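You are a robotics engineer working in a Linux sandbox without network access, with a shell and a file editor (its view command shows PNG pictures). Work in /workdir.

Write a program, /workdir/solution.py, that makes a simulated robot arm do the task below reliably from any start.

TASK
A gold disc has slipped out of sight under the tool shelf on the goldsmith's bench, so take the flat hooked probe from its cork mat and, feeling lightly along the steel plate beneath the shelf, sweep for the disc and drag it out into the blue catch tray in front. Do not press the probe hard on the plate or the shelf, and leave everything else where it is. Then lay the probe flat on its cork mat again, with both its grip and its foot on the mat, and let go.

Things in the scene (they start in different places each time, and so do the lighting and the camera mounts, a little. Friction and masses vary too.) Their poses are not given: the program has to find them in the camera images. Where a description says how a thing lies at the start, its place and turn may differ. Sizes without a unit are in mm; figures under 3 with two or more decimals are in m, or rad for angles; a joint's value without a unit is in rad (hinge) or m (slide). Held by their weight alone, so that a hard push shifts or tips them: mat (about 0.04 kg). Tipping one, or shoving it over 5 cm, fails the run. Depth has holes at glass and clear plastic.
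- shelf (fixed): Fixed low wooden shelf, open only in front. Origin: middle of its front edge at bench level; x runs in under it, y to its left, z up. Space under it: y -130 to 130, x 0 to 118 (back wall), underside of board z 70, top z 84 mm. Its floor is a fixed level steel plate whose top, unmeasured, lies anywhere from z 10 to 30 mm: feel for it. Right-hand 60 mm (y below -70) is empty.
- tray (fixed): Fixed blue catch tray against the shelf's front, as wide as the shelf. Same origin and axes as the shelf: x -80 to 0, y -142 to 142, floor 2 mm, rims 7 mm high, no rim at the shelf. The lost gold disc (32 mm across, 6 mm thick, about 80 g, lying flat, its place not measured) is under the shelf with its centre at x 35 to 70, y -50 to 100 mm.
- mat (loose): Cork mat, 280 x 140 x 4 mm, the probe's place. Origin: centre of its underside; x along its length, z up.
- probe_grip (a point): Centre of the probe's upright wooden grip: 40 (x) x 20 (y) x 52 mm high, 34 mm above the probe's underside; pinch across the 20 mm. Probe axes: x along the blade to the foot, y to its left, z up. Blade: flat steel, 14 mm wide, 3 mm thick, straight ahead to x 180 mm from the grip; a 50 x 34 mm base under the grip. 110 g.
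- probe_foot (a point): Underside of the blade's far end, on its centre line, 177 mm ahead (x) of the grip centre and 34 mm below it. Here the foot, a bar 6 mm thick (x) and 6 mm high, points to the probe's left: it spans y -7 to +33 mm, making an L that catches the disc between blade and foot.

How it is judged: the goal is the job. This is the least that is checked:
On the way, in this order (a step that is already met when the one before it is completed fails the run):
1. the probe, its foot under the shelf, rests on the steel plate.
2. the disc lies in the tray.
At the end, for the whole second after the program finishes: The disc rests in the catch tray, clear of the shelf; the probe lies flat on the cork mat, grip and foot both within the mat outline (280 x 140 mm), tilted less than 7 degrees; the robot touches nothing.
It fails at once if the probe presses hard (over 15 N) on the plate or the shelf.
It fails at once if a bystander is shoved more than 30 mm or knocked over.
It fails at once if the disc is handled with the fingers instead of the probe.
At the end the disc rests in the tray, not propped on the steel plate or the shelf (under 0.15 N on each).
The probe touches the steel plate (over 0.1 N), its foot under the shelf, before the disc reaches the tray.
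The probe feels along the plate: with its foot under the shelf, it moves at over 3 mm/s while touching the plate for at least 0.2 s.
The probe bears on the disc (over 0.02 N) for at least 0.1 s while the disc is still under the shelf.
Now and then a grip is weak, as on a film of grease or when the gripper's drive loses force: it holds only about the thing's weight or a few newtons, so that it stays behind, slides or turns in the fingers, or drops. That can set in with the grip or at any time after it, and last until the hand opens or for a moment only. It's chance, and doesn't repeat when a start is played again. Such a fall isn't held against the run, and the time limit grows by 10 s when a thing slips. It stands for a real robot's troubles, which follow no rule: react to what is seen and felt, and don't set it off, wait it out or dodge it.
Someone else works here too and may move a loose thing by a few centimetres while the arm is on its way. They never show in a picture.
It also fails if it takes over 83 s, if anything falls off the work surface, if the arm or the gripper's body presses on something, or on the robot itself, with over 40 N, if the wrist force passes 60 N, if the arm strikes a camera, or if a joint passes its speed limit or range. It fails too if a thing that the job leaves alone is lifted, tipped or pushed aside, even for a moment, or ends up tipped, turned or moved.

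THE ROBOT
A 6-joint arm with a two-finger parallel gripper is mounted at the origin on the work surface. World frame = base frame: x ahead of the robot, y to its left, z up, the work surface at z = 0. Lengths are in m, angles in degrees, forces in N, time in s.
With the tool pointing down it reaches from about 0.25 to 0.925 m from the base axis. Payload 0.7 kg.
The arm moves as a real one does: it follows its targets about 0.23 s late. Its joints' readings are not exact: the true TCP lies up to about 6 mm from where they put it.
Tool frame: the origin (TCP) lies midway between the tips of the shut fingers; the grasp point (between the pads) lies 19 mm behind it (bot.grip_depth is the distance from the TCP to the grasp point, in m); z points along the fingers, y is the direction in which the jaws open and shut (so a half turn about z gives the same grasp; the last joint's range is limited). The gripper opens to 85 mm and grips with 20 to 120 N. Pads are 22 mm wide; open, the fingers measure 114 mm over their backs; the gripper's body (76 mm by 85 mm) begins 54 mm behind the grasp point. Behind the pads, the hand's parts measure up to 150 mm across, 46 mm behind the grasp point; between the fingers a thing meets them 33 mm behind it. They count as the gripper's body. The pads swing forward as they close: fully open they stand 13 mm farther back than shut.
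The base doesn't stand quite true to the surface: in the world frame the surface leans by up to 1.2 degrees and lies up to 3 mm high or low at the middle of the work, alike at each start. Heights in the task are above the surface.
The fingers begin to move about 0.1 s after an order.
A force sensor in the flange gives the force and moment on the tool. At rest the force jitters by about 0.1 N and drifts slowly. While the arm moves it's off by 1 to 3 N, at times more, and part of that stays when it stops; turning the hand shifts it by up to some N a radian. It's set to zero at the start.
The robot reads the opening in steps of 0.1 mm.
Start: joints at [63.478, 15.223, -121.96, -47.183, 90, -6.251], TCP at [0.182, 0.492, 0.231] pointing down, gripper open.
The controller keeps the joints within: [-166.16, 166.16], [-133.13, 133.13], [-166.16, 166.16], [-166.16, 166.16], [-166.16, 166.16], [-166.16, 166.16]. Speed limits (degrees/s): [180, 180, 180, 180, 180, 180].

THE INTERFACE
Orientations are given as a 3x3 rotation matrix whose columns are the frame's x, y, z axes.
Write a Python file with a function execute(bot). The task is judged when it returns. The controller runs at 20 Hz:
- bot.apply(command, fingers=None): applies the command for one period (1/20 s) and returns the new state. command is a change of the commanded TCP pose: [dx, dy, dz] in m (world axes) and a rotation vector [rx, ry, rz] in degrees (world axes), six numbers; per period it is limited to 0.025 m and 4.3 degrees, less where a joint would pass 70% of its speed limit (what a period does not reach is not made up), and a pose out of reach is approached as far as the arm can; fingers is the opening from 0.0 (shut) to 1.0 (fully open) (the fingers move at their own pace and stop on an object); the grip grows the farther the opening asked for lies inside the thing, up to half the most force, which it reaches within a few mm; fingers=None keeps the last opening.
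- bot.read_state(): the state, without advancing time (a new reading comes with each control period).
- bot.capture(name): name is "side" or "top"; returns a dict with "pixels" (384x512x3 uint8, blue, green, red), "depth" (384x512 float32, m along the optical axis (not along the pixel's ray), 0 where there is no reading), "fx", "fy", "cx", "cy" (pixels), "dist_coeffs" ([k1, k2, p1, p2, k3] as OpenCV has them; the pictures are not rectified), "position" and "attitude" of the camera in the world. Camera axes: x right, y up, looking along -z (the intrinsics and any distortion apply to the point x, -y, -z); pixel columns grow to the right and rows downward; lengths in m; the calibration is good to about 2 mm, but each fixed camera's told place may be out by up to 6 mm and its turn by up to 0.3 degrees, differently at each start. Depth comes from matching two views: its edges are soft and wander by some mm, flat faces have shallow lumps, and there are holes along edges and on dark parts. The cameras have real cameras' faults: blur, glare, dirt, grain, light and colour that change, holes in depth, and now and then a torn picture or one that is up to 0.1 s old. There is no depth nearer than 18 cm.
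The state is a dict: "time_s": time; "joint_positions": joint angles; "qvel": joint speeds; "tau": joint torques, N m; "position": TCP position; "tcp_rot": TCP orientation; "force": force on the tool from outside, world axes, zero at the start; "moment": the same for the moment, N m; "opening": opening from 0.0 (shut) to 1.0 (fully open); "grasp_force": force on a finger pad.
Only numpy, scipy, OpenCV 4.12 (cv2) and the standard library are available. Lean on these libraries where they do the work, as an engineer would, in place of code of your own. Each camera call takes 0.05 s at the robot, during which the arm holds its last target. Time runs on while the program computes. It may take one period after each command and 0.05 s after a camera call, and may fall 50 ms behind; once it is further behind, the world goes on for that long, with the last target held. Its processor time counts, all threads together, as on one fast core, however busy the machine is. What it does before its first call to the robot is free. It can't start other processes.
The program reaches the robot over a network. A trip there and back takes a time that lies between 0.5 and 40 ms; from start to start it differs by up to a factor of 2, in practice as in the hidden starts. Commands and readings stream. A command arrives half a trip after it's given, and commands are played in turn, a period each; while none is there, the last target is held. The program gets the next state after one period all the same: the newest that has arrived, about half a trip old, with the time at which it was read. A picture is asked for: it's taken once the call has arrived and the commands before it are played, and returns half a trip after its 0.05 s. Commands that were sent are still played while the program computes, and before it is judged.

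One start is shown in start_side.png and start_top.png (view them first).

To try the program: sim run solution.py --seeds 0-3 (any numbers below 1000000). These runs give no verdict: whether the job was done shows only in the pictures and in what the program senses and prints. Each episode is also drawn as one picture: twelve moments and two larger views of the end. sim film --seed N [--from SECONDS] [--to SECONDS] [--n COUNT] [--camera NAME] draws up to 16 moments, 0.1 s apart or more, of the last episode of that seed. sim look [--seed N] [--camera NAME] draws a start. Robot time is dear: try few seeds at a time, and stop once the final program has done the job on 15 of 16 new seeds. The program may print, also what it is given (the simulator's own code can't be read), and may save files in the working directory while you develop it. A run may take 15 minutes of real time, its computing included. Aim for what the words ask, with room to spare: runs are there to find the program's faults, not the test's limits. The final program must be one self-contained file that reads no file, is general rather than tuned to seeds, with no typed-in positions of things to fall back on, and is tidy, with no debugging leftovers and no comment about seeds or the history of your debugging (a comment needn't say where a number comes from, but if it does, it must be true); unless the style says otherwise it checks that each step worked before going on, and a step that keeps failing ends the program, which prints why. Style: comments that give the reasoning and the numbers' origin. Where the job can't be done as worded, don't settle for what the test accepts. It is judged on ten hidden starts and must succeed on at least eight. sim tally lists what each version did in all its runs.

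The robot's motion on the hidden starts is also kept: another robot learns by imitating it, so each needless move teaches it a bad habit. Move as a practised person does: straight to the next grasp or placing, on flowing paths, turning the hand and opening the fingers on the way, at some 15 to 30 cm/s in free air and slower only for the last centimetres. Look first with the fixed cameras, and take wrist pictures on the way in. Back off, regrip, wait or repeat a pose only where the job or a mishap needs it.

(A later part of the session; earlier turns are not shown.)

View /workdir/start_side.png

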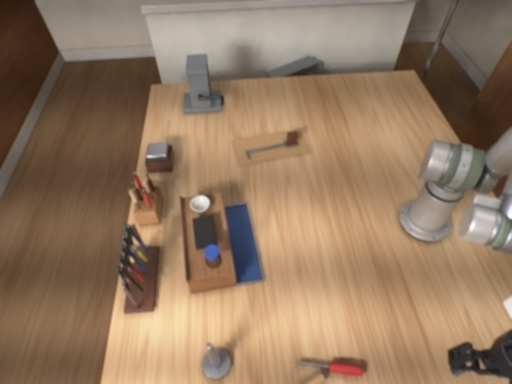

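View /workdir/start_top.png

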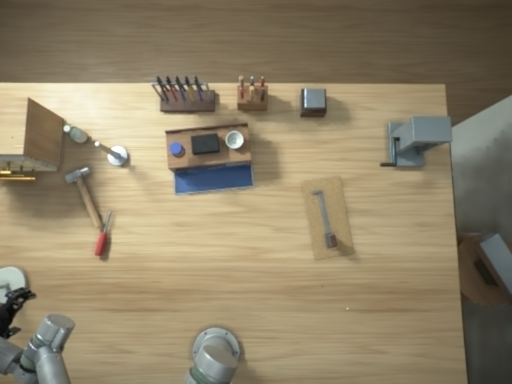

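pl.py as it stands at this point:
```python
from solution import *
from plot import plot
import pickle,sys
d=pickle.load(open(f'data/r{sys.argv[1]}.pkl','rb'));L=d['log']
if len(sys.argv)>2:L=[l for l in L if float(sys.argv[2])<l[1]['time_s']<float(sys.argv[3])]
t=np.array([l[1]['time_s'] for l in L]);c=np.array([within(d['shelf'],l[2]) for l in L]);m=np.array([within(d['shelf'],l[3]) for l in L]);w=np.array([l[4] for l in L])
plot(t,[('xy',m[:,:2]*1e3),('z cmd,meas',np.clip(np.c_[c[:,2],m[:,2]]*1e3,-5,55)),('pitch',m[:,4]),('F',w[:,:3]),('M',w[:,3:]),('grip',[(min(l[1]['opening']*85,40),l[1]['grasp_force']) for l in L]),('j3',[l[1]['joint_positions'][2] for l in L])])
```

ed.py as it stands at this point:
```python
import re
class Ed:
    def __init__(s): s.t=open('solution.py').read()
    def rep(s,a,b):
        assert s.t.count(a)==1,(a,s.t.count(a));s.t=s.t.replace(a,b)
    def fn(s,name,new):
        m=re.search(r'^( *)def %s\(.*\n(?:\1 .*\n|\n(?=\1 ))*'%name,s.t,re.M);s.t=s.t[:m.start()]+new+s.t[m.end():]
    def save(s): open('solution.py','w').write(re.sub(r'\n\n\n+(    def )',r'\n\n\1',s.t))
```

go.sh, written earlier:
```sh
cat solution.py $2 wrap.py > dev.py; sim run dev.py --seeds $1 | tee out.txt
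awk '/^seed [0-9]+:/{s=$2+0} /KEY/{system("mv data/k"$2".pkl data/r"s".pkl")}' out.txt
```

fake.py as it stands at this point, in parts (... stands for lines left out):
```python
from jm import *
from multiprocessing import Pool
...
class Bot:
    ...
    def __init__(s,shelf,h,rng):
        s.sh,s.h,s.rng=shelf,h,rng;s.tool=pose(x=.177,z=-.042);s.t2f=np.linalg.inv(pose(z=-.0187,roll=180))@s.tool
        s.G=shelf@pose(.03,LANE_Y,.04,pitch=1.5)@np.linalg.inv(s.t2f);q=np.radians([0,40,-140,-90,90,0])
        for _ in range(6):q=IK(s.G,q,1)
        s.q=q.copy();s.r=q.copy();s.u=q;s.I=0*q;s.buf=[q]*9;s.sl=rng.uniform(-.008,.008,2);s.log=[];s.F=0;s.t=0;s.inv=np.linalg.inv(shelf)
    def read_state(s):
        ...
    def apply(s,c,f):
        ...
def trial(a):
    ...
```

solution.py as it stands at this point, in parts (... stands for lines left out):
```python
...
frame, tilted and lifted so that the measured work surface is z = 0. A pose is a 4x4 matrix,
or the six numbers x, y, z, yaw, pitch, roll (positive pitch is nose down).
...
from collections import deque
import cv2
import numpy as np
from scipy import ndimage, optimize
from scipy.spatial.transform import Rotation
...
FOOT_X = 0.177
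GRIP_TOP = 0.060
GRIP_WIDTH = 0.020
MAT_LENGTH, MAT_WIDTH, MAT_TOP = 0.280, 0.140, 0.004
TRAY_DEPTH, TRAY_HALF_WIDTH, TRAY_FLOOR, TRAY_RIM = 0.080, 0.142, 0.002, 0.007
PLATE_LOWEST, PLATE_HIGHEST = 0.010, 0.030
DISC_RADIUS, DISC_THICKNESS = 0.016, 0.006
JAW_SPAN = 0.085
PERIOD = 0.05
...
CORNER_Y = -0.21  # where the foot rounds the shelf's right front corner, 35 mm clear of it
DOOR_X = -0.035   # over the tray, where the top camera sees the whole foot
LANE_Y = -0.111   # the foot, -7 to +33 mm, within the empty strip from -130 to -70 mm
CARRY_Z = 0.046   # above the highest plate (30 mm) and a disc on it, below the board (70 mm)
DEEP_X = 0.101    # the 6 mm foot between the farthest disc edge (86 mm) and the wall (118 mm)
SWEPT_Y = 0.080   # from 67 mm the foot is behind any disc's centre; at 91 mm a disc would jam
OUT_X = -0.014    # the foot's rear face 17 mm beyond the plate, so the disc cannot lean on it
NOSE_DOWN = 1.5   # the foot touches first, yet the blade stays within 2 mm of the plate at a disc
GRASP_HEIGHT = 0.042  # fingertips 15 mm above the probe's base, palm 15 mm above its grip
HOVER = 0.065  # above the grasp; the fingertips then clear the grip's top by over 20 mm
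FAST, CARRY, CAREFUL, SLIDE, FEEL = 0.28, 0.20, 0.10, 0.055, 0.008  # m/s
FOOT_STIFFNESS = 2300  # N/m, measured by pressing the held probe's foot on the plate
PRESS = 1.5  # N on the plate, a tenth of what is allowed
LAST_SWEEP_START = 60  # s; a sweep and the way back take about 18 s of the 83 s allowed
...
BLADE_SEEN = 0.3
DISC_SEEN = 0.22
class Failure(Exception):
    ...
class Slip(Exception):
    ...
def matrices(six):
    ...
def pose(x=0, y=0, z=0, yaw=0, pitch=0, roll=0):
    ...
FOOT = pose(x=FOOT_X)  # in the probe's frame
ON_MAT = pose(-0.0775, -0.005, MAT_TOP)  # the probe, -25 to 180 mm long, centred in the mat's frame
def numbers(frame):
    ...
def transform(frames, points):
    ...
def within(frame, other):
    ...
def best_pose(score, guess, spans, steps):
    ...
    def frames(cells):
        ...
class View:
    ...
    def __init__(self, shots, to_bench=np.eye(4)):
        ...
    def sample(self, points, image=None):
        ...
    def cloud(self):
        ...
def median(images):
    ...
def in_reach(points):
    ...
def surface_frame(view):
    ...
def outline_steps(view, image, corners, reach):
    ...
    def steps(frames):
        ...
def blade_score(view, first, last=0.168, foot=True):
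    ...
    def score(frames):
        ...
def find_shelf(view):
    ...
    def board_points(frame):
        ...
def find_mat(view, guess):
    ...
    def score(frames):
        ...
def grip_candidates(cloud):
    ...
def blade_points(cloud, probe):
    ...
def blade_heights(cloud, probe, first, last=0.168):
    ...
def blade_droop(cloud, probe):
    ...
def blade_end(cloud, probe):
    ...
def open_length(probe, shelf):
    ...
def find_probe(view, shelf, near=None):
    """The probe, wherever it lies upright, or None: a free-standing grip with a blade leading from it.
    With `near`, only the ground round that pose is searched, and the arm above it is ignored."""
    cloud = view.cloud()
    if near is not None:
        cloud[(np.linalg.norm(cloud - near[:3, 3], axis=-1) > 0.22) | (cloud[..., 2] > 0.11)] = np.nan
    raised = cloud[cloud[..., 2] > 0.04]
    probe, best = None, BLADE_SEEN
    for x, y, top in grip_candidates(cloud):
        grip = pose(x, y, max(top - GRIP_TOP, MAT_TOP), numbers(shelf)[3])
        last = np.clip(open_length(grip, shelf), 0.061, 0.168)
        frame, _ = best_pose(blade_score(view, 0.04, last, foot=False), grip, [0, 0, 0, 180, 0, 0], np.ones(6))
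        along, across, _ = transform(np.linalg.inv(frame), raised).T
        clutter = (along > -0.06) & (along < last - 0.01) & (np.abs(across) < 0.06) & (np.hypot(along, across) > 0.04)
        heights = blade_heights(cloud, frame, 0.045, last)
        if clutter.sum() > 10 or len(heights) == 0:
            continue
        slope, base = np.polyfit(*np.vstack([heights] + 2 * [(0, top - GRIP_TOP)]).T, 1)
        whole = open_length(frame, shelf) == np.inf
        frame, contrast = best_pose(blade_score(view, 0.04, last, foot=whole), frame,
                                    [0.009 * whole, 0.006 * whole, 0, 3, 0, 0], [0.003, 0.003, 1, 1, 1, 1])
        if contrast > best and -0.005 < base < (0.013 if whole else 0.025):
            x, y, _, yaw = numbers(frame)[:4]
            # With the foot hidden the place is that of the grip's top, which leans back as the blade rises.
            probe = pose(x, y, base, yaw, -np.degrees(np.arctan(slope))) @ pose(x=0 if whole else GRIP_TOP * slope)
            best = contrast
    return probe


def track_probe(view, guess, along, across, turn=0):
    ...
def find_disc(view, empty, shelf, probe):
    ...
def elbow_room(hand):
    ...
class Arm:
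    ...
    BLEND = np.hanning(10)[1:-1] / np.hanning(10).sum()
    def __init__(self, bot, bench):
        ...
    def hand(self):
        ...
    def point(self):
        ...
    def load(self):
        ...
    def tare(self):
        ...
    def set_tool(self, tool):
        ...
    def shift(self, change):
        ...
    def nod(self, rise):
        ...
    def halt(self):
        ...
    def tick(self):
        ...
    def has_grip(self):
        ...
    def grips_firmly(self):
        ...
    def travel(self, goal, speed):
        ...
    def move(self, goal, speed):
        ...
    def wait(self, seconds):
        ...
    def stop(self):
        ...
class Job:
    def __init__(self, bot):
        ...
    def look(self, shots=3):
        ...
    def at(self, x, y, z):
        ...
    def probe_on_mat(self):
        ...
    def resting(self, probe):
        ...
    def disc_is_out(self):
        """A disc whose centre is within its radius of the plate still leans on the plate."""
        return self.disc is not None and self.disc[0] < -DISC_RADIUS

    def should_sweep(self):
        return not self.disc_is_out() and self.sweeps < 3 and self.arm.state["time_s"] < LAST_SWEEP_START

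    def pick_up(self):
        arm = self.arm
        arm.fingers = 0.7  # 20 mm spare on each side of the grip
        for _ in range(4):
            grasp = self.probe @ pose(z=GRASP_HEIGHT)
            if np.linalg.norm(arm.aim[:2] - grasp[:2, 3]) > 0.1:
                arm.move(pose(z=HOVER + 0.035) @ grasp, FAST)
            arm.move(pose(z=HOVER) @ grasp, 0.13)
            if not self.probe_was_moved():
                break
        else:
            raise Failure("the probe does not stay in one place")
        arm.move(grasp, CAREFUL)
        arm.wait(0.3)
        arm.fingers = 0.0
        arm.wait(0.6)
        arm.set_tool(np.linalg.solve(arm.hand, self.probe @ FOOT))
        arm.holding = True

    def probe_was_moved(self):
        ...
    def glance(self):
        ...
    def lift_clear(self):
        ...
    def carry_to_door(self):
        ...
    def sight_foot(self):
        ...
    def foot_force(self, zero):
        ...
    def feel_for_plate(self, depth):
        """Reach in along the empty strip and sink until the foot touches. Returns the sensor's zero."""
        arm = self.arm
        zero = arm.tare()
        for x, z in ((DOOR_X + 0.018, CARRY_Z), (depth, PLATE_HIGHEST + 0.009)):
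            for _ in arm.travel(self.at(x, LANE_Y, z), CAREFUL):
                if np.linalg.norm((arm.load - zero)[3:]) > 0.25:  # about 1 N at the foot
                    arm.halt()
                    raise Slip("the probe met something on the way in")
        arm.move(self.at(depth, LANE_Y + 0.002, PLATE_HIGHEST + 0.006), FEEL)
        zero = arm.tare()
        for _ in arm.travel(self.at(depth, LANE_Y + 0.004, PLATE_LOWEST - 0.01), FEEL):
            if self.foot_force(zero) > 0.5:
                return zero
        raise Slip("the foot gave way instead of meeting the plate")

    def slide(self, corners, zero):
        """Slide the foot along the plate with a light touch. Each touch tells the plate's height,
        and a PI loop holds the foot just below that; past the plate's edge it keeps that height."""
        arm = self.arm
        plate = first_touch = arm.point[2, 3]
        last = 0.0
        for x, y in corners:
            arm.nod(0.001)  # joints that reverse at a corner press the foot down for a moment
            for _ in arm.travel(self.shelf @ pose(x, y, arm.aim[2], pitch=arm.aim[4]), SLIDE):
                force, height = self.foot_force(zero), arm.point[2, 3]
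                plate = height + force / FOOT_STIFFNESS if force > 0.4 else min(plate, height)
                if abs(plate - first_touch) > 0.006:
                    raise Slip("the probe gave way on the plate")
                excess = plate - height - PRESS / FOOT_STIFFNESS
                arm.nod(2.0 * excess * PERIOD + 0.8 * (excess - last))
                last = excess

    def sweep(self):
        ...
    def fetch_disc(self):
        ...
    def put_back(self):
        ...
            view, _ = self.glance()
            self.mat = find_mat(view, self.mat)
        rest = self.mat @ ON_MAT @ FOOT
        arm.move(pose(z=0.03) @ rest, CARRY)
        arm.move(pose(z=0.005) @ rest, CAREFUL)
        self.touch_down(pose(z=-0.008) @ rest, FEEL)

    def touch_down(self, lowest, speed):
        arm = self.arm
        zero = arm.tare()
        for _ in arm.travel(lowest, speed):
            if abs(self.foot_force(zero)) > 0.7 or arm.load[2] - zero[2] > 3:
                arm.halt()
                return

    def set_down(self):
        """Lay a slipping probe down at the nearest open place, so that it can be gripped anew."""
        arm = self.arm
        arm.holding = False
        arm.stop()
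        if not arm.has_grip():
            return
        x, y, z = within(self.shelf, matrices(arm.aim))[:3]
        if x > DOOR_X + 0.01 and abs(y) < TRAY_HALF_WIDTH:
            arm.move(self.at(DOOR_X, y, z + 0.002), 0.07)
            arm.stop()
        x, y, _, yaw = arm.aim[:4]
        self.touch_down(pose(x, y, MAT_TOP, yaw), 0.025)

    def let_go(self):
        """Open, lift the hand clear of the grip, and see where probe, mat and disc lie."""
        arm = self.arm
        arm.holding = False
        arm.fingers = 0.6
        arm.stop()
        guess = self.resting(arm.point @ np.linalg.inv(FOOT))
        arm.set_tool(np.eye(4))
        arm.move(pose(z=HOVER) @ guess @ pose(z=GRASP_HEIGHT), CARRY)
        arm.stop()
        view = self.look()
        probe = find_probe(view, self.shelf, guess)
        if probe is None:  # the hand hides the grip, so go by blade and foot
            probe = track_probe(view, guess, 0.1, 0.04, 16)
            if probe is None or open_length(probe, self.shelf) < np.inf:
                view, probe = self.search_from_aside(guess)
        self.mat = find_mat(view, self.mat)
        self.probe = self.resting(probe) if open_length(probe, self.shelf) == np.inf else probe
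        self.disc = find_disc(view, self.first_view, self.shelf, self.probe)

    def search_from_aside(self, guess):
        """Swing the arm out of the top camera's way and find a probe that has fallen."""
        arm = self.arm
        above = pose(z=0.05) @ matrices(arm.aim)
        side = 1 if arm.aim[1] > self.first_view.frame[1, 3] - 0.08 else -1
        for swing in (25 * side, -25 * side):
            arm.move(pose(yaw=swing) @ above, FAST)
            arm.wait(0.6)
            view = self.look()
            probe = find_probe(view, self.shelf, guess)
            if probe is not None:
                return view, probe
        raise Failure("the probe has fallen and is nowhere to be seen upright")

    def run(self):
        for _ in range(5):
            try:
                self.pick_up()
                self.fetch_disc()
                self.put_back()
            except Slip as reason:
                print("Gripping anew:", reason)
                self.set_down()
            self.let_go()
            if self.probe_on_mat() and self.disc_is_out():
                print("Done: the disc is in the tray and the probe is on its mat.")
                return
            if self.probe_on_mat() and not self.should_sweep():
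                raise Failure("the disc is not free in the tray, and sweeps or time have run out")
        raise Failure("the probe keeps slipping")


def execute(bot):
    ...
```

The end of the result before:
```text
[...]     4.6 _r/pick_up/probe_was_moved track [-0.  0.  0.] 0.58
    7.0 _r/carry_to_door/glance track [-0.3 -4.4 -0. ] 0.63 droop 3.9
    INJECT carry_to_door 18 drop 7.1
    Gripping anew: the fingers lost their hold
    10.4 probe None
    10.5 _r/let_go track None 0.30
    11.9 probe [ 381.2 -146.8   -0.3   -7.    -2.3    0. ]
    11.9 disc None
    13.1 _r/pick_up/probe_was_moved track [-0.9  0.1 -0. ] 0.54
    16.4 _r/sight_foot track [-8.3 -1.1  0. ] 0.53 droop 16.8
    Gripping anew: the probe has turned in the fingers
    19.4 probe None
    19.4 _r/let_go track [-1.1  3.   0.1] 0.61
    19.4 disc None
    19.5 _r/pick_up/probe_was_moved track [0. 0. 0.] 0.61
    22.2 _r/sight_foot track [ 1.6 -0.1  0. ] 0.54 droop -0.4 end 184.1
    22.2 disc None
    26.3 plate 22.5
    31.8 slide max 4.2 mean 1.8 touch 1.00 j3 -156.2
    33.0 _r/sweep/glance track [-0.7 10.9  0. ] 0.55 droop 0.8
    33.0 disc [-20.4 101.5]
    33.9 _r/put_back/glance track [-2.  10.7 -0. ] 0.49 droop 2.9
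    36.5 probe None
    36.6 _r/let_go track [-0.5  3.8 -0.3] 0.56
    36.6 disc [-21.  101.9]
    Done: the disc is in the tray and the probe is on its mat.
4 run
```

```bash
cd /workdir; python3 pl.py 10 12.5 22; cp a.png b.png; python3 pl.py 9 18.5 33
```

View /workdir/a.png

View /workdir/b.png

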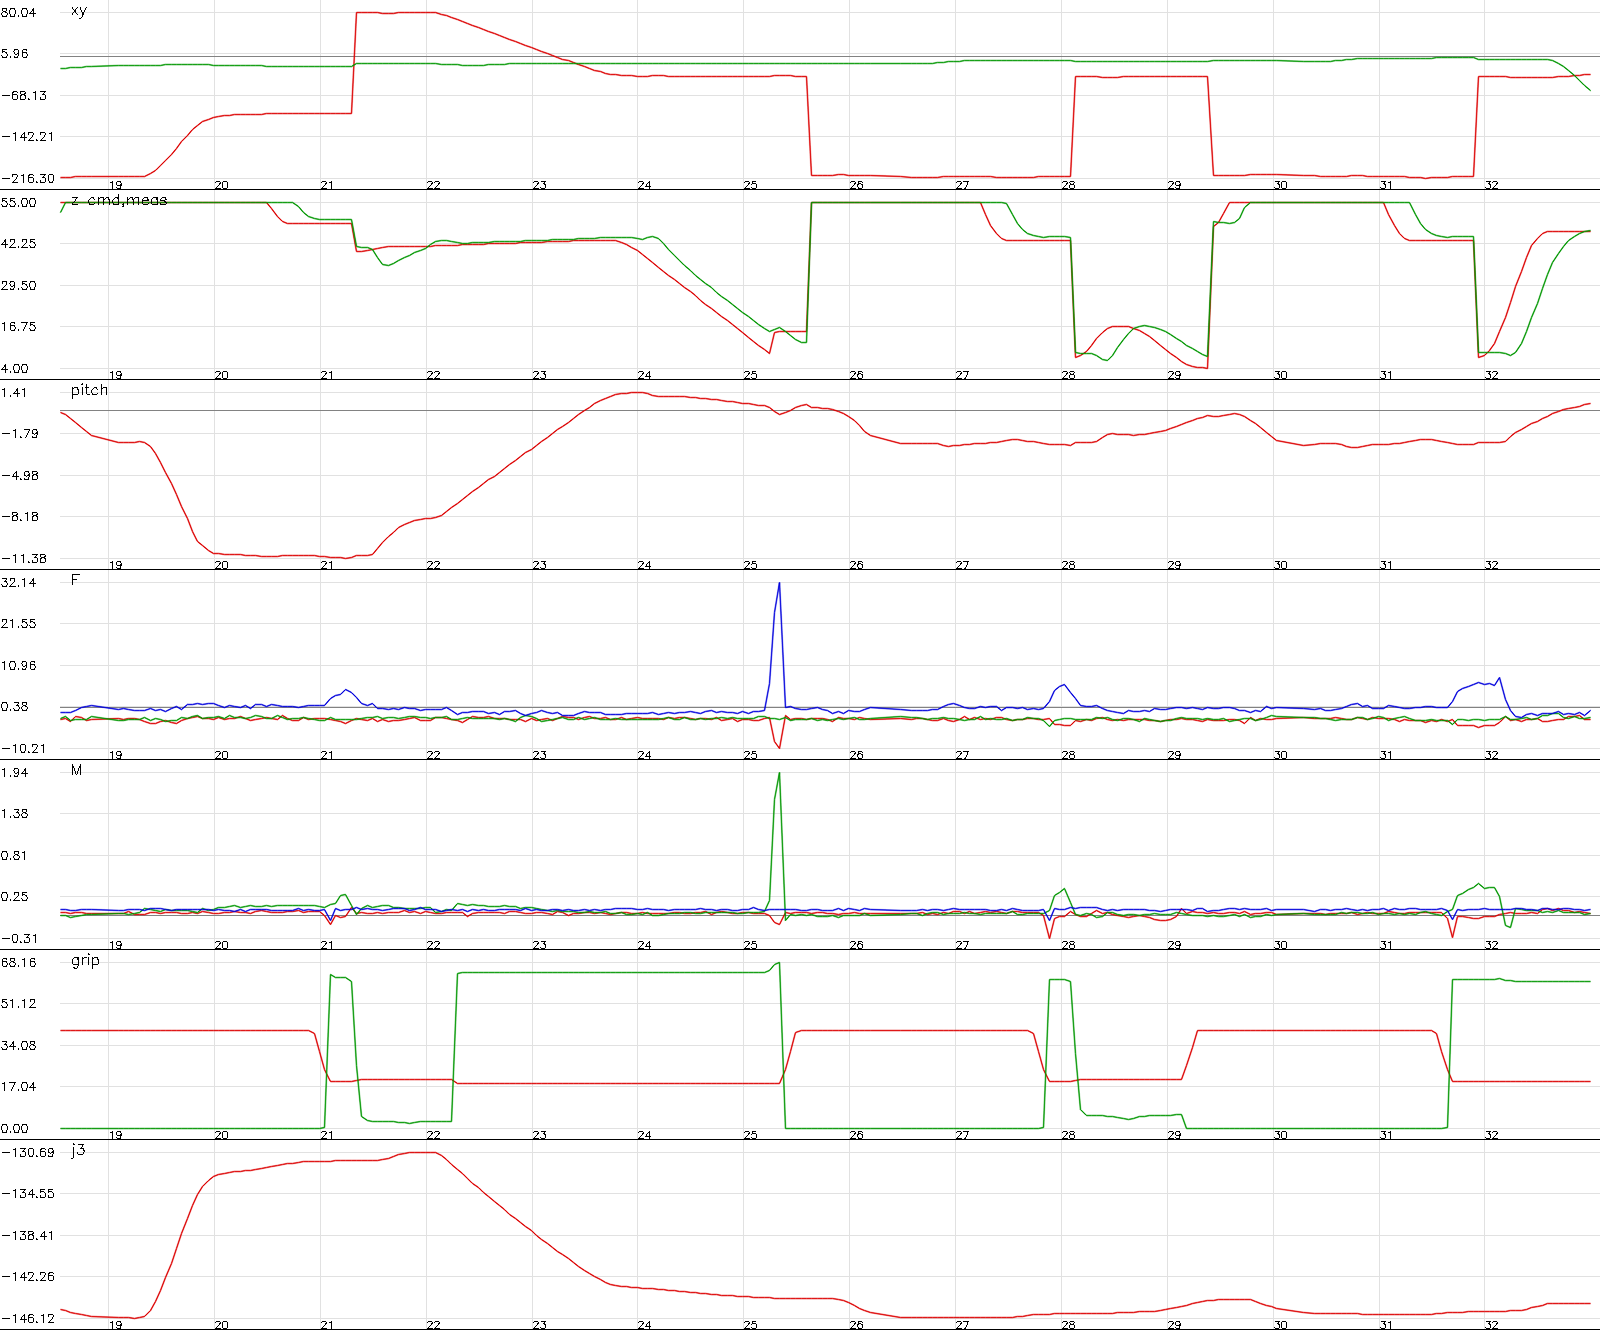

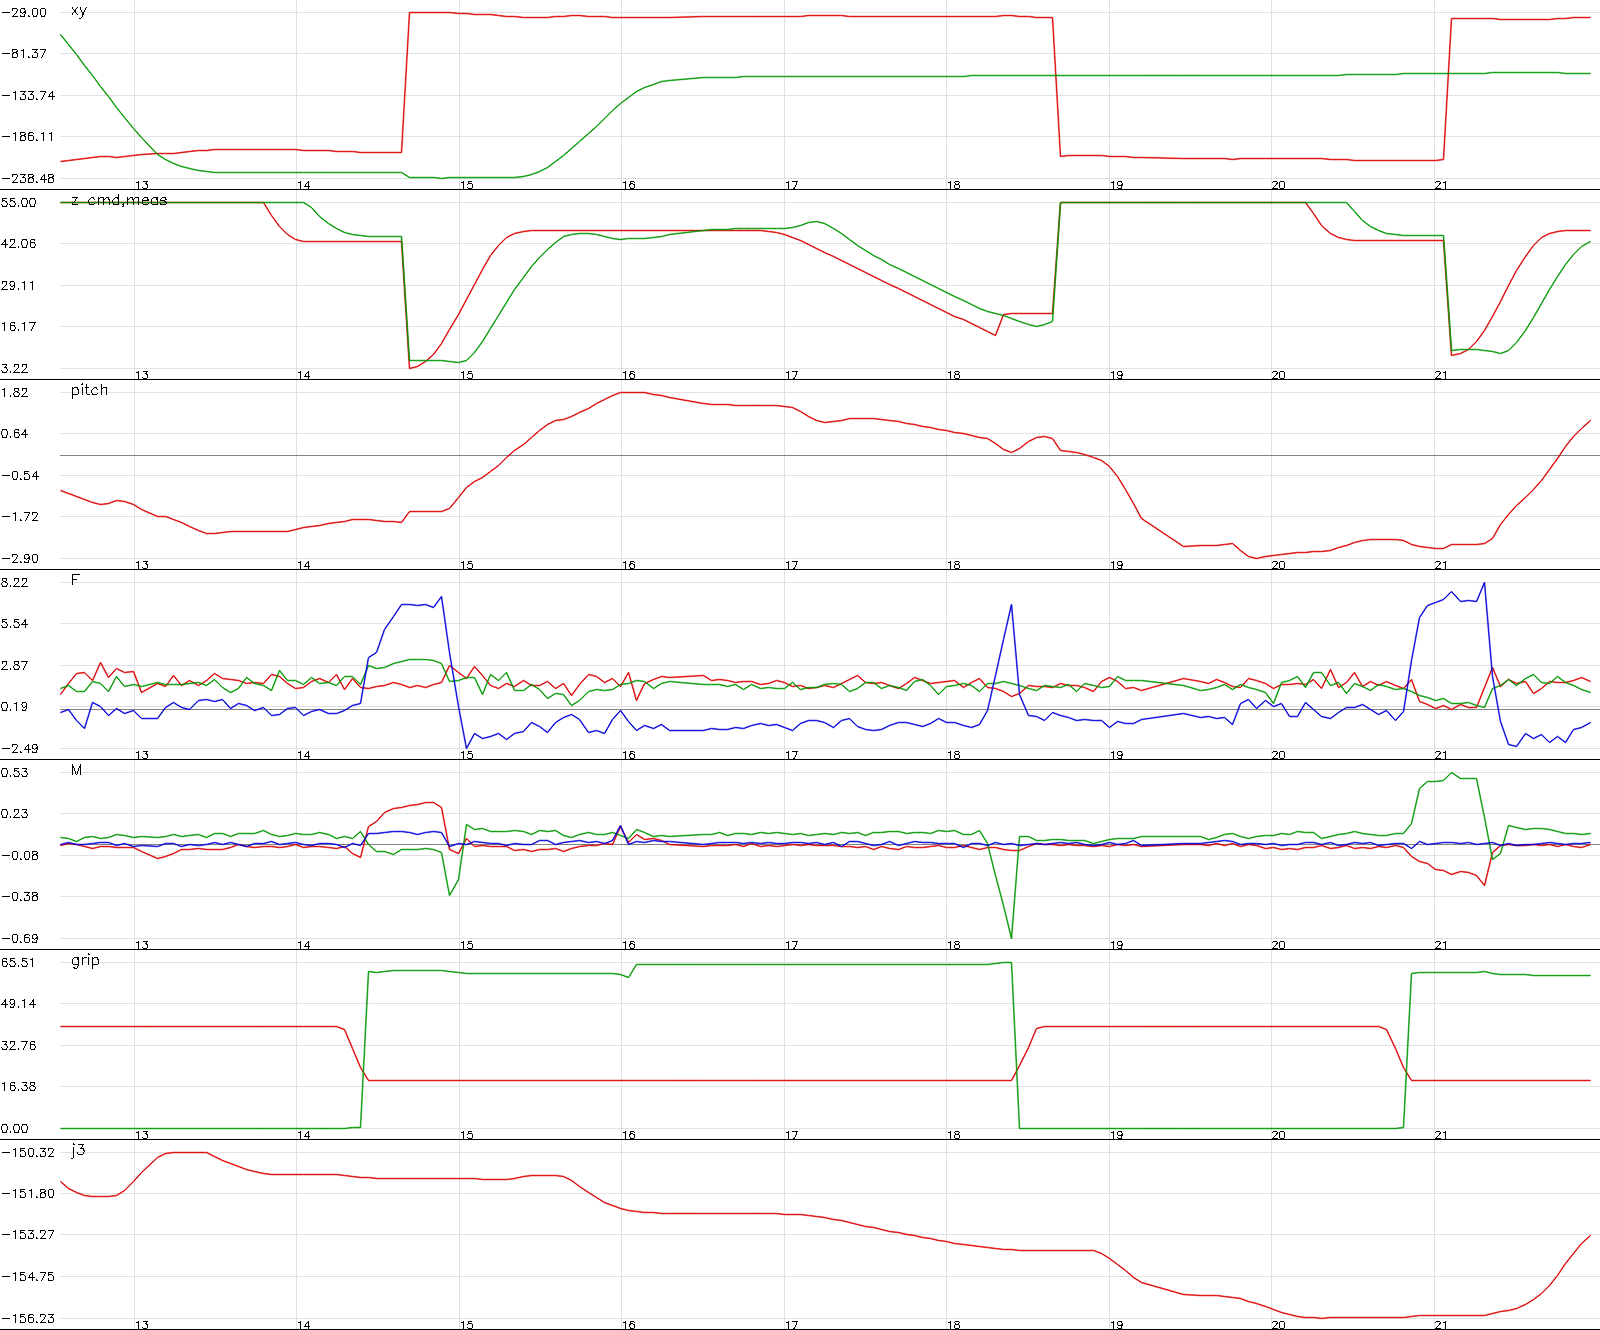

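```bash
cd /workdir; python3 - <<'E'
from ed import Ed
e=Ed()
e.rep("""        arm.move(self.at(depth, LANE_Y + 0.002, PLATE_HIGHEST + 0.006), FEEL)
        zero = arm.tare()
""","")
e.rep("self.foot_force(zero) > 0.5","self.foot_force(zero) > 0.6")
e.rep("""                    raise Slip("the probe gave way on the plate")
""","""                    raise Slip("the probe gave way on the plate")
                if arm.load[2] - zero[2] > force + 5:
                    raise Slip("the blade, not the foot, bears on the plate")
""")
e.fn('set_down','''    def set_down(self):
        """Lay a slipping probe down at the nearest open place, so that it can be gripped anew."""
        arm = self.arm
        arm.holding = False
        x, y, z = within(self.shelf, matrices(arm.aim))[:3]
        if arm.has_grip() and x > DOOR_X + 0.01 and abs(y) < TRAY_HALF_WIDTH:
            arm.nod(0.003)
            for _ in arm.travel(self.at(DOOR_X, y, z + 0.003), SLIDE):
                if not arm.has_grip():
                    break
        arm.stop()
        if arm.has_grip():
            x, y, _, yaw = arm.aim[:4]
            self.touch_down(pose(x, y, MAT_TOP, yaw), 2 * FEEL)
''')
e.rep("        probe = find_probe(view, self.shelf, guess)\n        if probe is None:  #","        probe = self.find_again(view, guess)\n        if probe is None:  #")
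e.rep("            probe = find_probe(view, self.shelf, guess)\n","            probe = self.find_again(view, guess)\n")
e.rep("    def search_from_aside",'''    def find_again(self, view, guess):
        """The probe near the hand, or else wherever it was left behind."""
        probe = find_probe(view, self.shelf, guess)
        return find_probe(view, self.shelf) if probe is None else probe

    def search_from_aside''')
e.rep("probe, best = None, BLADE_SEEN","probe, best = None, 1.2 * BLADE_SEEN  # a wide search meets more lookalikes")
e.rep("for _ in range(5):\n            try","for _ in range(6):\n            try")
e.rep("    def touch_down(self, lowest, speed):\n",'    def touch_down(self, lowest, speed):\n        """Sink until the probe\'s foot or base is felt to land."""\n')
e.rep("    def pick_up(self):\n",'    def pick_up(self):\n        """Grip the probe. From here on the arm steers its foot and checks the grip every period."""\n')
e.save()
E
python3 - <<'E'
from solution import *
import pickle,glob
for f in sorted(glob.glob('data/r*.pkl')):
    d=pickle.load(open(f,'rb'))
    for w,sh,p,t in d['pics']:
        r=find_probe(View(sh,d['tb']),d['shelf'])
        if r is not None:print(f,w,numbers(r).round(2))
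E
awk 'length>120' solution.py; sed -n '1,55p;/^# -* the job/,$p' solution.py
```

```text
data/r0.pkl _r/fetch_disc/carry_to_door/glance [ 0.38 -0.38  0.01 -3.03  0.51 -0.  ]
data/r0.pkl _r/fetch_disc/carry_to_door/glance [ 0.38 -0.38  0.   -2.39 -0.29 -0.  ]
data/r0.pkl _r/let_go [ 0.38 -0.38  0.01 -1.2   0.05 -0.  ]
data/r0.pkl _r/let_go/search_from_aside [ 0.38 -0.38  0.01 -2.68 -0.55 -0.  ]
data/r0.pkl _r/let_go/search_from_aside [ 0.38 -0.38  0.01 -1.92 -0.26  0.  ]
data/r10.pkl _r/let_go/search_from_aside [ 0.38 -0.15 -0.   -6.95 -2.25  0.  ]
data/r11.pkl let_go/search_from_aside [ 0.53  0.07  0.   -2.   -3.6   0.  ]
data/r12.pkl let_go/search_from_aside [ 0.31  0.06  0.    6.38 -2.55 -0.  ]
data/r9.pkl _r/let_go [ 5.600e-01  2.000e-02  1.000e-02 -4.520e+00 -1.119e+01  0.000e+00]
"""Fish a lost disc out from under a shelf with a hooked probe, then put the probe back.

Lengths are in m and angles in degrees. Everything is planned in the bench frame: the world
frame, tilted and lifted so that the measured work surface is z = 0. A pose is a 4x4 matrix,
or the six numbers x, y, z, yaw, pitch, roll (positive pitch is nose down).
"""
from collections import deque

import cv2
import numpy as np
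from scipy import ndimage, optimize
from scipy.spatial.transform import Rotation

cv2.setNumThreads(1)

# Sizes from the task description. The probe's origin is on its underside, below the grip.
FOOT_X = 0.177
GRIP_TOP = 0.060
GRIP_WIDTH = 0.020
MAT_LENGTH, MAT_WIDTH, MAT_TOP = 0.280, 0.140, 0.004
TRAY_DEPTH, TRAY_HALF_WIDTH, TRAY_FLOOR, TRAY_RIM = 0.080, 0.142, 0.002, 0.007
PLATE_LOWEST, PLATE_HIGHEST = 0.010, 0.030
DISC_RADIUS, DISC_THICKNESS = 0.016, 0.006
JAW_SPAN = 0.085
PERIOD = 0.05

# The foot's route in the shelf's frame. Each figure is near the middle of the room there is.
CORNER_Y = -0.21  # where the foot rounds the shelf's right front corner, 35 mm clear of it
DOOR_X = -0.035   # over the tray, where the top camera sees the whole foot
LANE_Y = -0.111   # the foot, -7 to +33 mm, within the empty strip from -130 to -70 mm
CARRY_Z = 0.046   # above the highest plate (30 mm) and a disc on it, below the board (70 mm)
DEEP_X = 0.101    # the 6 mm foot between the farthest disc edge (86 mm) and the wall (118 mm)
SWEPT_Y = 0.080   # from 67 mm the foot is behind any disc's centre; at 91 mm a disc would jam
OUT_X = -0.014    # the foot's rear face 17 mm beyond the plate, so the disc cannot lean on it
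NOSE_DOWN = 1.5   # the foot touches first, yet the blade stays within 2 mm of the plate at a disc

GRASP_HEIGHT = 0.042  # fingertips 15 mm above the probe's base, palm 15 mm above its grip
HOVER = 0.065  # above the grasp; the fingertips then clear the grip's top by over 20 mm
FAST, CARRY, CAREFUL, SLIDE, FEEL = 0.28, 0.20, 0.10, 0.055, 0.008  # m/s
FOOT_STIFFNESS = 2300  # N/m, measured by pressing the held probe's foot on the plate
PRESS = 1.5  # N on the plate, a tenth of what is allowed
LAST_SWEEP_START = 60  # s; a sweep and the way back take about 18 s of the 83 s allowed

# Least contrasts, between those measured with the thing in the picture and without it.
BLADE_SEEN = 0.3
DISC_SEEN = 0.22


class Failure(Exception):
    """The job cannot go on."""


class Slip(Exception):
    """The probe is not held as it should be and has to be gripped anew."""

# ---------------------------------------------------------------- the job

class Job:
    def __init__(self, bot):
        """Survey the bench. Each camera's told pose is a few mm out, so both are fitted to the
        surface and the tray, and the mean of the two says where these are for the robot."""
        self.bot = bot
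        shots = [[bot.capture(name) for _ in range(3)] for name in ("top", "side")]
        surfaces = [surface_frame(View(s)) for s in shots]
        shelves = [find_shelf(View(s, np.linalg.inv(f))) for s, f in zip(shots, surfaces)]
        bench, self.shelf = (matrices(np.mean([numbers(f) for f in pair], axis=0)) for pair in (surfaces, shelves))
        self.to_bench = self.shelf @ np.linalg.inv(surfaces[0] @ shelves[0])
        self.first_view = View(shots[0], self.to_bench)
        self.probe = find_probe(self.first_view, self.shelf)
        if self.probe is None:
            raise Failure("no probe in sight")
        x, y, _, yaw = numbers(self.probe @ np.linalg.inv(ON_MAT))[:4]
        self.mat = find_mat(self.first_view, pose(x, y, 0, yaw))
        self.probe = self.resting(self.probe)
        self.arm = Arm(bot, bench)
        self.disc = None
        self.sweeps = 0

    def look(self, shots=3):
        view = View([self.bot.capture("top") for _ in range(shots)], self.to_bench)
        self.arm.state = self.bot.read_state()
        return view

    def at(self, x, y, z):
        """A working pose of the foot, given in the shelf's frame."""
        return self.shelf @ pose(x, y, z, pitch=NOSE_DOWN)

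    def probe_on_mat(self):
        ends = transform(np.linalg.solve(self.mat, self.probe), [[0, 0, 0], [FOOT_X, 0, 0]])
        inside = np.all(np.abs(ends[:, :2]) < [MAT_LENGTH / 2 - 0.008, MAT_WIDTH / 2 - 0.008])
        return inside and abs(numbers(self.probe)[4]) < 5

    def resting(self, probe):
        """The probe as it must lie on bench, mat and tray, which is surer than depth: the lowest
        its centre of mass (some 45 mm along the blade) can get without cutting into any of them."""
        x, y, _, yaw = numbers(probe)[:4]
        along = np.arange(-0.025, 0.181, 0.005)
        line = transform(pose(x, y, 0, yaw), np.outer(along, [1, 0, 0]))
        in_mat, in_shelf = (transform(np.linalg.inv(f), line)[:, :2] for f in (self.mat, self.shelf))
        on_mat = np.all(np.abs(in_mat) < [MAT_LENGTH / 2, MAT_WIDTH / 2], axis=1)
        in_tray = np.all(np.abs(in_shelf) < [TRAY_DEPTH, TRAY_HALF_WIDTH], axis=1)
        ground = np.select([np.r_[False, np.diff(in_tray)], in_tray, on_mat], [TRAY_RIM, TRAY_FLOOR, MAT_TOP])
        slope, base = optimize.linprog([0.045, 1], -np.vander(along, 2), -ground, bounds=(None, None)).x
        return pose(x, y, base, yaw, -np.degrees(slope))

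    def disc_is_out(self):
        """A disc whose centre is within its radius of the plate still leans on the plate."""
        return self.disc is not None and self.disc[0] < -DISC_RADIUS

    def should_sweep(self):
        return not self.disc_is_out() and self.sweeps < 3 and self.arm.state["time_s"] < LAST_SWEEP_START

    def pick_up(self):
        """Grip the probe. From here on the arm steers its foot and checks the grip every period."""
        arm = self.arm
        arm.fingers = 0.7  # 20 mm spare on each side of the grip
        for _ in range(4):
            grasp = self.probe @ pose(z=GRASP_HEIGHT)
            if np.linalg.norm(arm.aim[:2] - grasp[:2, 3]) > 0.1:
                arm.move(pose(z=HOVER + 0.035) @ grasp, FAST)
            arm.move(pose(z=HOVER) @ grasp, 0.13)
            if not self.probe_was_moved():
                break
        else:
            raise Failure("the probe does not stay in one place")
        arm.move(grasp, CAREFUL)
        arm.wait(0.3)
        arm.fingers = 0.0
        arm.wait(0.6)
        arm.set_tool(np.linalg.solve(arm.hand, self.probe @ FOOT))
        arm.holding = True

    def probe_was_moved(self):
        """A last look before the fingers come down beside the grip."""
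        if open_length(self.probe, self.shelf) < np.inf:
            return False
        seen = track_probe(self.look(1), self.probe, 0.04, 0.04)
        if seen is not None and np.linalg.norm(within(self.probe, seen)[:2]) < 0.004:
            return False
        self.arm.stop()
        view = self.look()
        seen = track_probe(view, self.probe, 0.072, 0.072, 24)
        if seen is None:
            raise Failure("the probe is no longer near where it lay")
        moved = np.linalg.norm(within(self.probe, seen)[:2]) > 0.006
        if moved:
            self.mat = find_mat(view, self.mat)
            self.probe = self.resting(seen)
        return moved

    def glance(self):
        """Check in passing that the probe is still held level. Returns the picture and its pose."""
        for shots in (1, 3):
            view = self.look(shots)
            probe = track_probe(view, self.arm.point @ np.linalg.inv(FOOT), 0.012, 0.036)
            if probe is not None and blade_droop(view.cloud(), probe) < 0.010:
                return view, probe
            self.arm.stop()
        raise Slip("the probe hangs down from the fingers")

    def lift_clear(self):
        """Bring the probe to carrying height and out from under the shelf. Returns the foot's y there."""
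        arm = self.arm
        x, y, z, yaw, pitch, _ = within(self.shelf, matrices(arm.aim))
        if z < CARRY_Z - 0.005 or pitch < 0:
            arm.move(self.shelf @ pose(x, y, CARRY_Z, yaw), CAREFUL)
        if x > DOOR_X + 0.01 and y > CORNER_Y:
            arm.move(self.shelf @ pose(DOOR_X, y, CARRY_Z, yaw), CAREFUL)
        return y

    def carry_to_door(self):
        arm = self.arm
        if self.lift_clear() < CORNER_Y:
            arm.move(self.at(DOOR_X, CORNER_Y, CARRY_Z), CARRY)
            if arm.point[2, 3] > CARRY_Z - 0.004:  # a picture taken during the lift would mislead
                self.glance()
        arm.move(self.at(DOOR_X, LANE_Y, CARRY_Z), CARRY)

    def sight_foot(self):
        """See foot and shelf with the same camera, which cancels its error and the arm's."""
        arm = self.arm
        arm.stop()
        arm.wait(0.2)
        view = self.look()
        probe = track_probe(view, arm.point @ np.linalg.inv(FOOT), 0.012, 0.02)
        if probe is None or abs(blade_droop(view.cloud(), probe)) > 0.007:
            raise Slip("the probe has turned in the fingers")
        if abs(blade_end(view.cloud(), probe) - 0.180) > 0.012:
            raise Slip("colour and depth disagree on where the foot is")
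        arm.set_tool(np.linalg.solve(arm.hand, probe @ FOOT))
        self.disc = find_disc(view, self.first_view, self.shelf, probe)

    def foot_force(self, zero):
        """The foot's upward load, from the wrist moment, which is far steadier than the force."""
        return (zero[4] - self.arm.load[4]) / FOOT_X

    def feel_for_plate(self, depth):
        """Reach in along the empty strip and sink until the foot touches. Returns the sensor's zero."""
        arm = self.arm
        zero = arm.tare()
        for x, z in ((DOOR_X + 0.018, CARRY_Z), (depth, PLATE_HIGHEST + 0.009)):
            for _ in arm.travel(self.at(x, LANE_Y, z), CAREFUL):
                if np.linalg.norm((arm.load - zero)[3:]) > 0.25:  # about 1 N at the foot
                    arm.halt()
                    raise Slip("the probe met something on the way in")
        for _ in arm.travel(self.at(depth, LANE_Y + 0.004, PLATE_LOWEST - 0.01), FEEL):
            if self.foot_force(zero) > 0.6:
                return zero
        raise Slip("the foot gave way instead of meeting the plate")

    def slide(self, corners, zero):
        """Slide the foot along the plate with a light touch. Each touch tells the plate's height,
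        and a PI loop holds the foot just below that; past the plate's edge it keeps that height."""
        arm = self.arm
        plate = first_touch = arm.point[2, 3]
        last = 0.0
        for x, y in corners:
            arm.nod(0.001)  # joints that reverse at a corner press the foot down for a moment
            for _ in arm.travel(self.shelf @ pose(x, y, arm.aim[2], pitch=arm.aim[4]), SLIDE):
                force, height = self.foot_force(zero), arm.point[2, 3]
                plate = height + force / FOOT_STIFFNESS if force > 0.4 else min(plate, height)
                if abs(plate - first_touch) > 0.006:
                    raise Slip("the probe gave way on the plate")
                if arm.load[2] - zero[2] > force + 5:
                    raise Slip("the blade, not the foot, bears on the plate")
                excess = plate - height - PRESS / FOOT_STIFFNESS
                arm.nod(2.0 * excess * PERIOD + 0.8 * (excess - last))
                last = excess

    def sweep(self):
        """The disc slides with less force than the foot's own friction, so sweep the whole width:
        the blade gathers the disc wherever it lies, and the foot then draws it out."""
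        arm = self.arm
        more = 0.004 if self.sweeps else 0  # after a miss, use some of the room kept from the walls
        zero = self.feel_for_plate(DEEP_X + more)
        self.slide([(DEEP_X + more, SWEPT_Y + more), (OUT_X, SWEPT_Y + more)], zero)
        self.sweeps += 1
        arm.move(self.at(DOOR_X, SWEPT_Y - 0.015, CARRY_Z), CAREFUL)
        arm.move(self.at(DOOR_X, LANE_Y + 0.03, CARRY_Z), CARRY)
        view, probe = self.glance()
        self.disc = find_disc(view, self.first_view, self.shelf, probe)

    def fetch_disc(self):
        while self.should_sweep():
            self.carry_to_door()
            self.sight_foot()
            if self.should_sweep():
                self.sweep()

    def put_back(self):
        """Carry the probe to the middle of the mat, which is found again on the way, and set it down."""
        arm = self.arm
        if self.lift_clear() > CORNER_Y:
            arm.move(self.at(DOOR_X, CORNER_Y, CARRY_Z), CARRY)
            arm.move(matrices((arm.aim + numbers(pose(z=0.04) @ self.mat @ ON_MAT @ FOOT)) / 2), CARRY)
            view, _ = self.glance()
            self.mat = find_mat(view, self.mat)
        rest = self.mat @ ON_MAT @ FOOT
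        arm.move(pose(z=0.03) @ rest, CARRY)
        arm.move(pose(z=0.005) @ rest, CAREFUL)
        self.touch_down(pose(z=-0.008) @ rest, FEEL)

    def touch_down(self, lowest, speed):
        """Sink until the probe's foot or base is felt to land."""
        arm = self.arm
        zero = arm.tare()
        for _ in arm.travel(lowest, speed):
            if abs(self.foot_force(zero)) > 0.7 or arm.load[2] - zero[2] > 3:
                arm.halt()
                return

    def set_down(self):
        """Lay a slipping probe down at the nearest open place, so that it can be gripped anew."""
        arm = self.arm
        arm.holding = False
        x, y, z = within(self.shelf, matrices(arm.aim))[:3]
        if arm.has_grip() and x > DOOR_X + 0.01 and abs(y) < TRAY_HALF_WIDTH:
            arm.nod(0.003)
            for _ in arm.travel(self.at(DOOR_X, y, z + 0.003), SLIDE):
                if not arm.has_grip():
                    break
        arm.stop()
        if arm.has_grip():
            x, y, _, yaw = arm.aim[:4]
            self.touch_down(pose(x, y, MAT_TOP, yaw), 2 * FEEL)

    def let_go(self):
        """Open, lift the hand clear of the grip, and see where probe, mat and disc lie."""
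        arm = self.arm
        arm.holding = False
        arm.fingers = 0.6
        arm.stop()
        guess = self.resting(arm.point @ np.linalg.inv(FOOT))
        arm.set_tool(np.eye(4))
        arm.move(pose(z=HOVER) @ guess @ pose(z=GRASP_HEIGHT), CARRY)
        arm.stop()
        view = self.look()
        probe = self.find_again(view, guess)
        if probe is None:  # the hand hides the grip, so go by blade and foot
            probe = track_probe(view, guess, 0.1, 0.04, 16)
            if probe is None or open_length(probe, self.shelf) < np.inf:
                view, probe = self.search_from_aside(guess)
        self.mat = find_mat(view, self.mat)
        self.probe = self.resting(probe) if open_length(probe, self.shelf) == np.inf else probe
        self.disc = find_disc(view, self.first_view, self.shelf, self.probe)

    def find_again(self, view, guess):
        """The probe near the hand, or else wherever it was left behind."""
        probe = find_probe(view, self.shelf, guess)
        return find_probe(view, self.shelf) if probe is None else probe

    def search_from_aside(self, guess):
        """Swing the arm out of the top camera's way and find a probe that has fallen."""
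        arm = self.arm
        above = pose(z=0.05) @ matrices(arm.aim)
        side = 1 if arm.aim[1] > self.first_view.frame[1, 3] - 0.08 else -1
        for swing in (25 * side, -25 * side):
            arm.move(pose(yaw=swing) @ above, FAST)
            arm.wait(0.6)
            view = self.look()
            probe = self.find_again(view, guess)
            if probe is not None:
                return view, probe
        raise Failure("the probe has fallen and is nowhere to be seen upright")

    def run(self):
        for _ in range(6):
            try:
                self.pick_up()
                self.fetch_disc()
                self.put_back()
            except Slip as reason:
                print("Gripping anew:", reason)
                self.set_down()
            self.let_go()
            if self.probe_on_mat() and self.disc_is_out():
                print("Done: the disc is in the tray and the probe is on its mat.")
                return
            if self.probe_on_mat() and not self.should_sweep():
                raise Failure("the disc is not free in the tray, and sweeps or time have run out")
        raise Failure("the probe keeps slipping")


def execute(bot):
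    try:
        Job(bot).run()
    except Failure as reason:
        print("Stopped:", reason)
```

```bash
cd /workdir; python3 - <<'E'
from ed import Ed
e=Ed()
e.rep("above = pose(z=0.05)","above = pose(z=0.08)")
e.rep("""        bench, self.shelf =""","""        mismatch = within(*shelves)
        if np.linalg.norm(mismatch[:2]) > 0.035 or abs(mismatch[3]) > 4:
            raise Failure("the two cameras disagree on where the tray is")
        bench, self.shelf =""")
e.rep("        moved = np.linalg.norm(within(self.probe, seen)[:2]) > 0.006\n","        change = within(self.probe, seen)\n        moved = np.linalg.norm(change[:2]) > 0.006 or abs(change[3]) > 4\n")
e.rep("- 0.180) > 0.012","- 0.180) > 0.014");e.rep("probe) < 0.010","probe) < 0.012")
e.rep("Returns the picture and its pose.","Returns the view and the probe's pose.")
e.rep("so the disc cannot lean on it","to push the disc right off it")
e.save()
E
bash go.sh 100-107 | grep -v -e ' mat \[' -e 'None$'
```

```text
seed 100: ran (23.9 s, 0.23 s of it while the program computed): {'wrist_N': 6.72, 'joint_speed': 0.28}
    0.4 probe [ 423.8 -353.1    3.6    3.2   -1.1    0. ]
    shelf [612.3  -3.9   0.   -5.8   0.    0. ]
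    3.9 pick_up/probe_was_moved track [ 0.4 -1.   0. ] 0.49
    6.6 carry_to_door/glance track [  1.2 -14.3  -0. ] 0.50 droop 1.2
    7.8 sight_foot track [ 0.8 -5.4  0. ] 0.60 droop 0.3 end 180.8
    11.7 plate 24.4
    17.3 slide max 3.9 mean 2.0 touch 1.00 j3 -156.9
    18.4 sweep/glance track [-0.5  8.5 -0. ] 0.59 droop 0.9
    18.4 disc [-21.  104.1]
    19.5 put_back/glance track [-2.3  8.2 -0. ] 0.49 droop -2.9
    22.6 let_go track [-2.   0.8 -1.1] 0.51
    22.6 disc [-21.  104.1]
    Done: the disc is in the tray and the probe is on its mat.
seed 101: ran (24.24 s, 0.27 s of it while the program computed): {'wrist_N': 11.84, 'joint_speed': 0.3}
    0.4 probe [ 364.8 -261.5    3.8   -7.3   -1.     0. ]
    shelf [567.4 145.    0.    1.7   0.    0. ]
    3.5 pick_up/probe_was_moved track [-0.1  0.   0. ] 0.51
    6.7 carry_to_door/glance track [  1.  -11.7   0. ] 0.51 droop 2.7
    7.9 sight_foot track [ 2.3 -0.6 -0. ] 0.69 droop 0.8 end 181.3
    11.3 plate 26.7
    16.9 slide max 4.2 mean 2.0 touch 0.98 j3 -161.0
    18.0 sweep/glance track [-1.7  6.8 -0. ] 0.65 droop 4.7
    18.0 disc [-33.  102.1]
    19.2 put_back/glance track [-1. 15. -0.] 0.52 droop 14.0
    19.7 put_back/glance track [-2.9  3.7 -0. ] 0.47 droop 4.0
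    22.9 let_go track [-5.3  2.8 -3.1] 0.49
    22.9 disc [-33.  102.1]
    Done: the disc is in the tray and the probe is on its mat.
seed 102: ran (23.14 s, 0.23 s of it while the program computed): {'wrist_N': 9.21, 'joint_speed': 0.26}
    0.4 probe [ 474.3 -323.9    3.3    1.1   -0.6    0. ]
    shelf [649.6  12.2   0.   -2.6   0.    0. ]
    3.8 pick_up/probe_was_moved track [ 0.3 -0.5  0. ] 0.47
    6.5 carry_to_door/glance track [  3.4 -11.4   0. ] 0.49 droop 2.8
    7.7 sight_foot track [ 2.1 -1.6 -0. ] 0.58 droop 0.1 end 181.5
    11.2 plate 26.6
    16.8 slide max 4.1 mean 2.0 touch 1.00 j3 -153.4
    18.0 sweep/glance track [1.8 8.1 0. ] 0.54 droop -1.2
    18.0 disc [-32.6 105.8]
    18.9 put_back/glance track [-1.   6.6  0. ] 0.48 droop 1.2
    21.8 let_go track [-2.4 -0.3 -1.5] 0.48
    21.8 disc [-32.7 105.1]
    Done: the disc is in the tray and the probe is on its mat.
seed 103: ran (24.68 s, 0.22 s of it while the program computed): {'wrist_N': 8.27, 'joint_speed': 0.24}
    0.4 probe [ 510.4 -215.2    3.4    0.6   -0.5    0. ]
    shelf [634.3 177.2   0.    7.    0.    0. ]
    3.5 pick_up/probe_was_moved track [-0.2  0.4  0. ] 0.49
    6.5 carry_to_door/glance track [ 3.5 -1.3  0. ] 0.54 droop 1.5
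    7.7 sight_foot track [2. 6. 0.] 0.60 droop -4.1 end 182.4
    12.4 plate 17.2
    17.9 slide max 4.4 mean 1.8 touch 1.00 j3 -148.7
    19.1 sweep/glance track [ 0.  13.8 -0. ] 0.64 droop -0.2
    19.1 disc [-25.2 102.2]
    20.3 put_back/glance track [12.5 13.7 -0. ] 0.50 droop 4.9
    23.3 let_go track [ -1.4 -10.7   3.4] 0.48
    23.3 disc [-25.6 102.2]
    Done: the disc is in the tray and the probe is on its mat.
seed 104: ran (24.22 s, 0.3 s of it while the program computed): {'wrist_N': 10.29, 'joint_speed': 0.31}
    0.4 probe [ 366.  -328.9    4.2   -3.6   -1.8    0. ]
    shelf [590.5  74.3   0.   -5.    0.    0. ]
    3.8 pick_up/probe_was_moved track [0.  0.4 0. ] 0.51
    6.8 carry_to_door/glance track [ 4.2 -9.8  0. ] 0.51 droop 1.8
    8.1 sight_foot track [ 3.2 -0.6  0. ] 0.61 droop 1.8 end 183.7
    11.9 plate 24.2
    17.5 slide max 4.7 mean 2.0 touch 1.00 j3 -160.9
    18.6 sweep/glance track [-1.2  9.   0. ] 0.63 droop 1.4
    18.6 disc [-35.  103.9]
    19.8 put_back/glance track [-0.6  9.   0. ] 0.54 droop 1.6
    22.9 let_go track [-1.   2.6 -1.3] 0.55
    22.9 disc [-35.  103.9]
    Done: the disc is in the tray and the probe is on its mat.
seed 105: ran (30.17 s, 0.49 s of it while the program computed): {'wrist_N': 11.97, 'joint_speed': 0.27}
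    0.4 probe [ 424.5 -245.4    4.4    4.9   -0.3    0. ]
    shelf [525.1  84.8   0.    0.2   0.    0. ]
    3.5 pick_up/probe_was_moved track [-1.2 -0.7  0. ] 0.48
    Gripping anew: the fingers lost their hold
    6.9 let_go track [ 0.6  3.1 -1.1] 0.47
    7.0 pick_up/probe_was_moved track [0.2 0.1 0. ] 0.47
    Gripping anew: the fingers lost their hold
    10.4 let_go track [-0.1  0.1  0.2] 0.47
    10.5 pick_up/probe_was_moved track [ 0.2 -0.2  0. ] 0.47
    13.3 carry_to_door/glance track [ 6.5 -4.9 -0. ] 0.53 droop 0.2
    14.5 sight_foot track [4.5 3.1 0. ] 0.59 droop -2.0 end 180.8
    18.0 plate 26.5
    23.6 slide max 3.8 mean 1.8 touch 0.96 j3 -164.1
    24.8 sweep/glance track [ 1.  13.4 -0. ] 0.61 droop -1.5
    24.8 disc [-31.  105.9]
    25.8 put_back/glance track [-5.5  8.2  0. ] 0.52 droop -3.0
    28.8 let_go track [-5.8  4.5 -3.4] 0.49
    28.8 disc [-31.  105.9]
    Done: the disc is in the tray and the probe is on its mat.
seed 106: ran (25.05 s, 0.38 s of it while the program computed): {'wrist_N': 6.63, 'joint_speed': 0.27}
    0.4 probe [ 451.6 -361.     5.     2.1    0.4    0. ]
    shelf [627.4  14.6   0.   -0.2   0.    0. ]
    4.0 pick_up/probe_was_moved track [ 0.1 -0.3 -0. ] 0.56
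    6.8 carry_to_door/glance track [  3.9 -11.7   0. ] 0.54 droop 0.3
    8.0 sight_foot track [ 5.  -1.5  0. ] 0.76 droop 0.8 end 184.5
    12.8 plate 15.8
    18.4 slide max 4.1 mean 2.0 touch 1.00 j3 -155.3
    19.6 sweep/glance track [ 0.8  8.1 -0. ] 0.80 droop 1.3
    19.6 disc [-21.  105.5]
    20.6 put_back/glance track [-0.9  9.3  0. ] 0.55 droop 0.5
    23.6 let_go track [-4.5 -3.1 -0.3] 0.56
    23.6 disc [-21.2 105.6]
    Done: the disc is in the tray and the probe is on its mat.
seed 107: ran (34.53 s, 0.44 s of it while the program computed): {'wrist_N': 9.16, 'joint_speed': 0.25}
    0.4 probe [ 477.3 -243.5    4.8   10.4   -0.4   -0. ]
    shelf [548.3 100.2   0.    3.1   0.    0. ]
    3.6 pick_up/probe_was_moved track [-0.2  0.2  0. ] 0.53
    Gripping anew: the fingers lost their hold
    9.6 let_go track [-2.9 -0.2 -1.6] 0.54
    9.7 pick_up/probe_was_moved track [0.2 0.  0. ] 0.54
    Gripping anew: the fingers lost their hold
    13.4 let_go track [-0.4 -2.  -1.2] 0.55
    13.6 pick_up/probe_was_moved track [ 0.  0. -0.] 0.55
    16.4 carry_to_door/glance track [  5.2 -10.4  -0. ] 0.55 droop -1.5
    17.6 sight_foot track [ 0.6 -3.4 -0. ] 0.66 droop -0.5 end 180.0
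    22.1 plate 18.3
    27.7 slide max 3.8 mean 2.0 touch 0.96 j3 -160.7
    28.9 sweep/glance track [ 1.2  9.8 -0. ] 0.61 droop 0.0
    28.9 disc [-21. 105.]
    30.1 put_back/glance track [-5.8  7.5 -0. ] 0.51 droop -0.1
    33.2 let_go track [-1.9  2.4 -2.1] 0.52
    33.2 disc [-22. 105.]
    Done: the disc is in the tray and the probe is on its mat.
8 run
```

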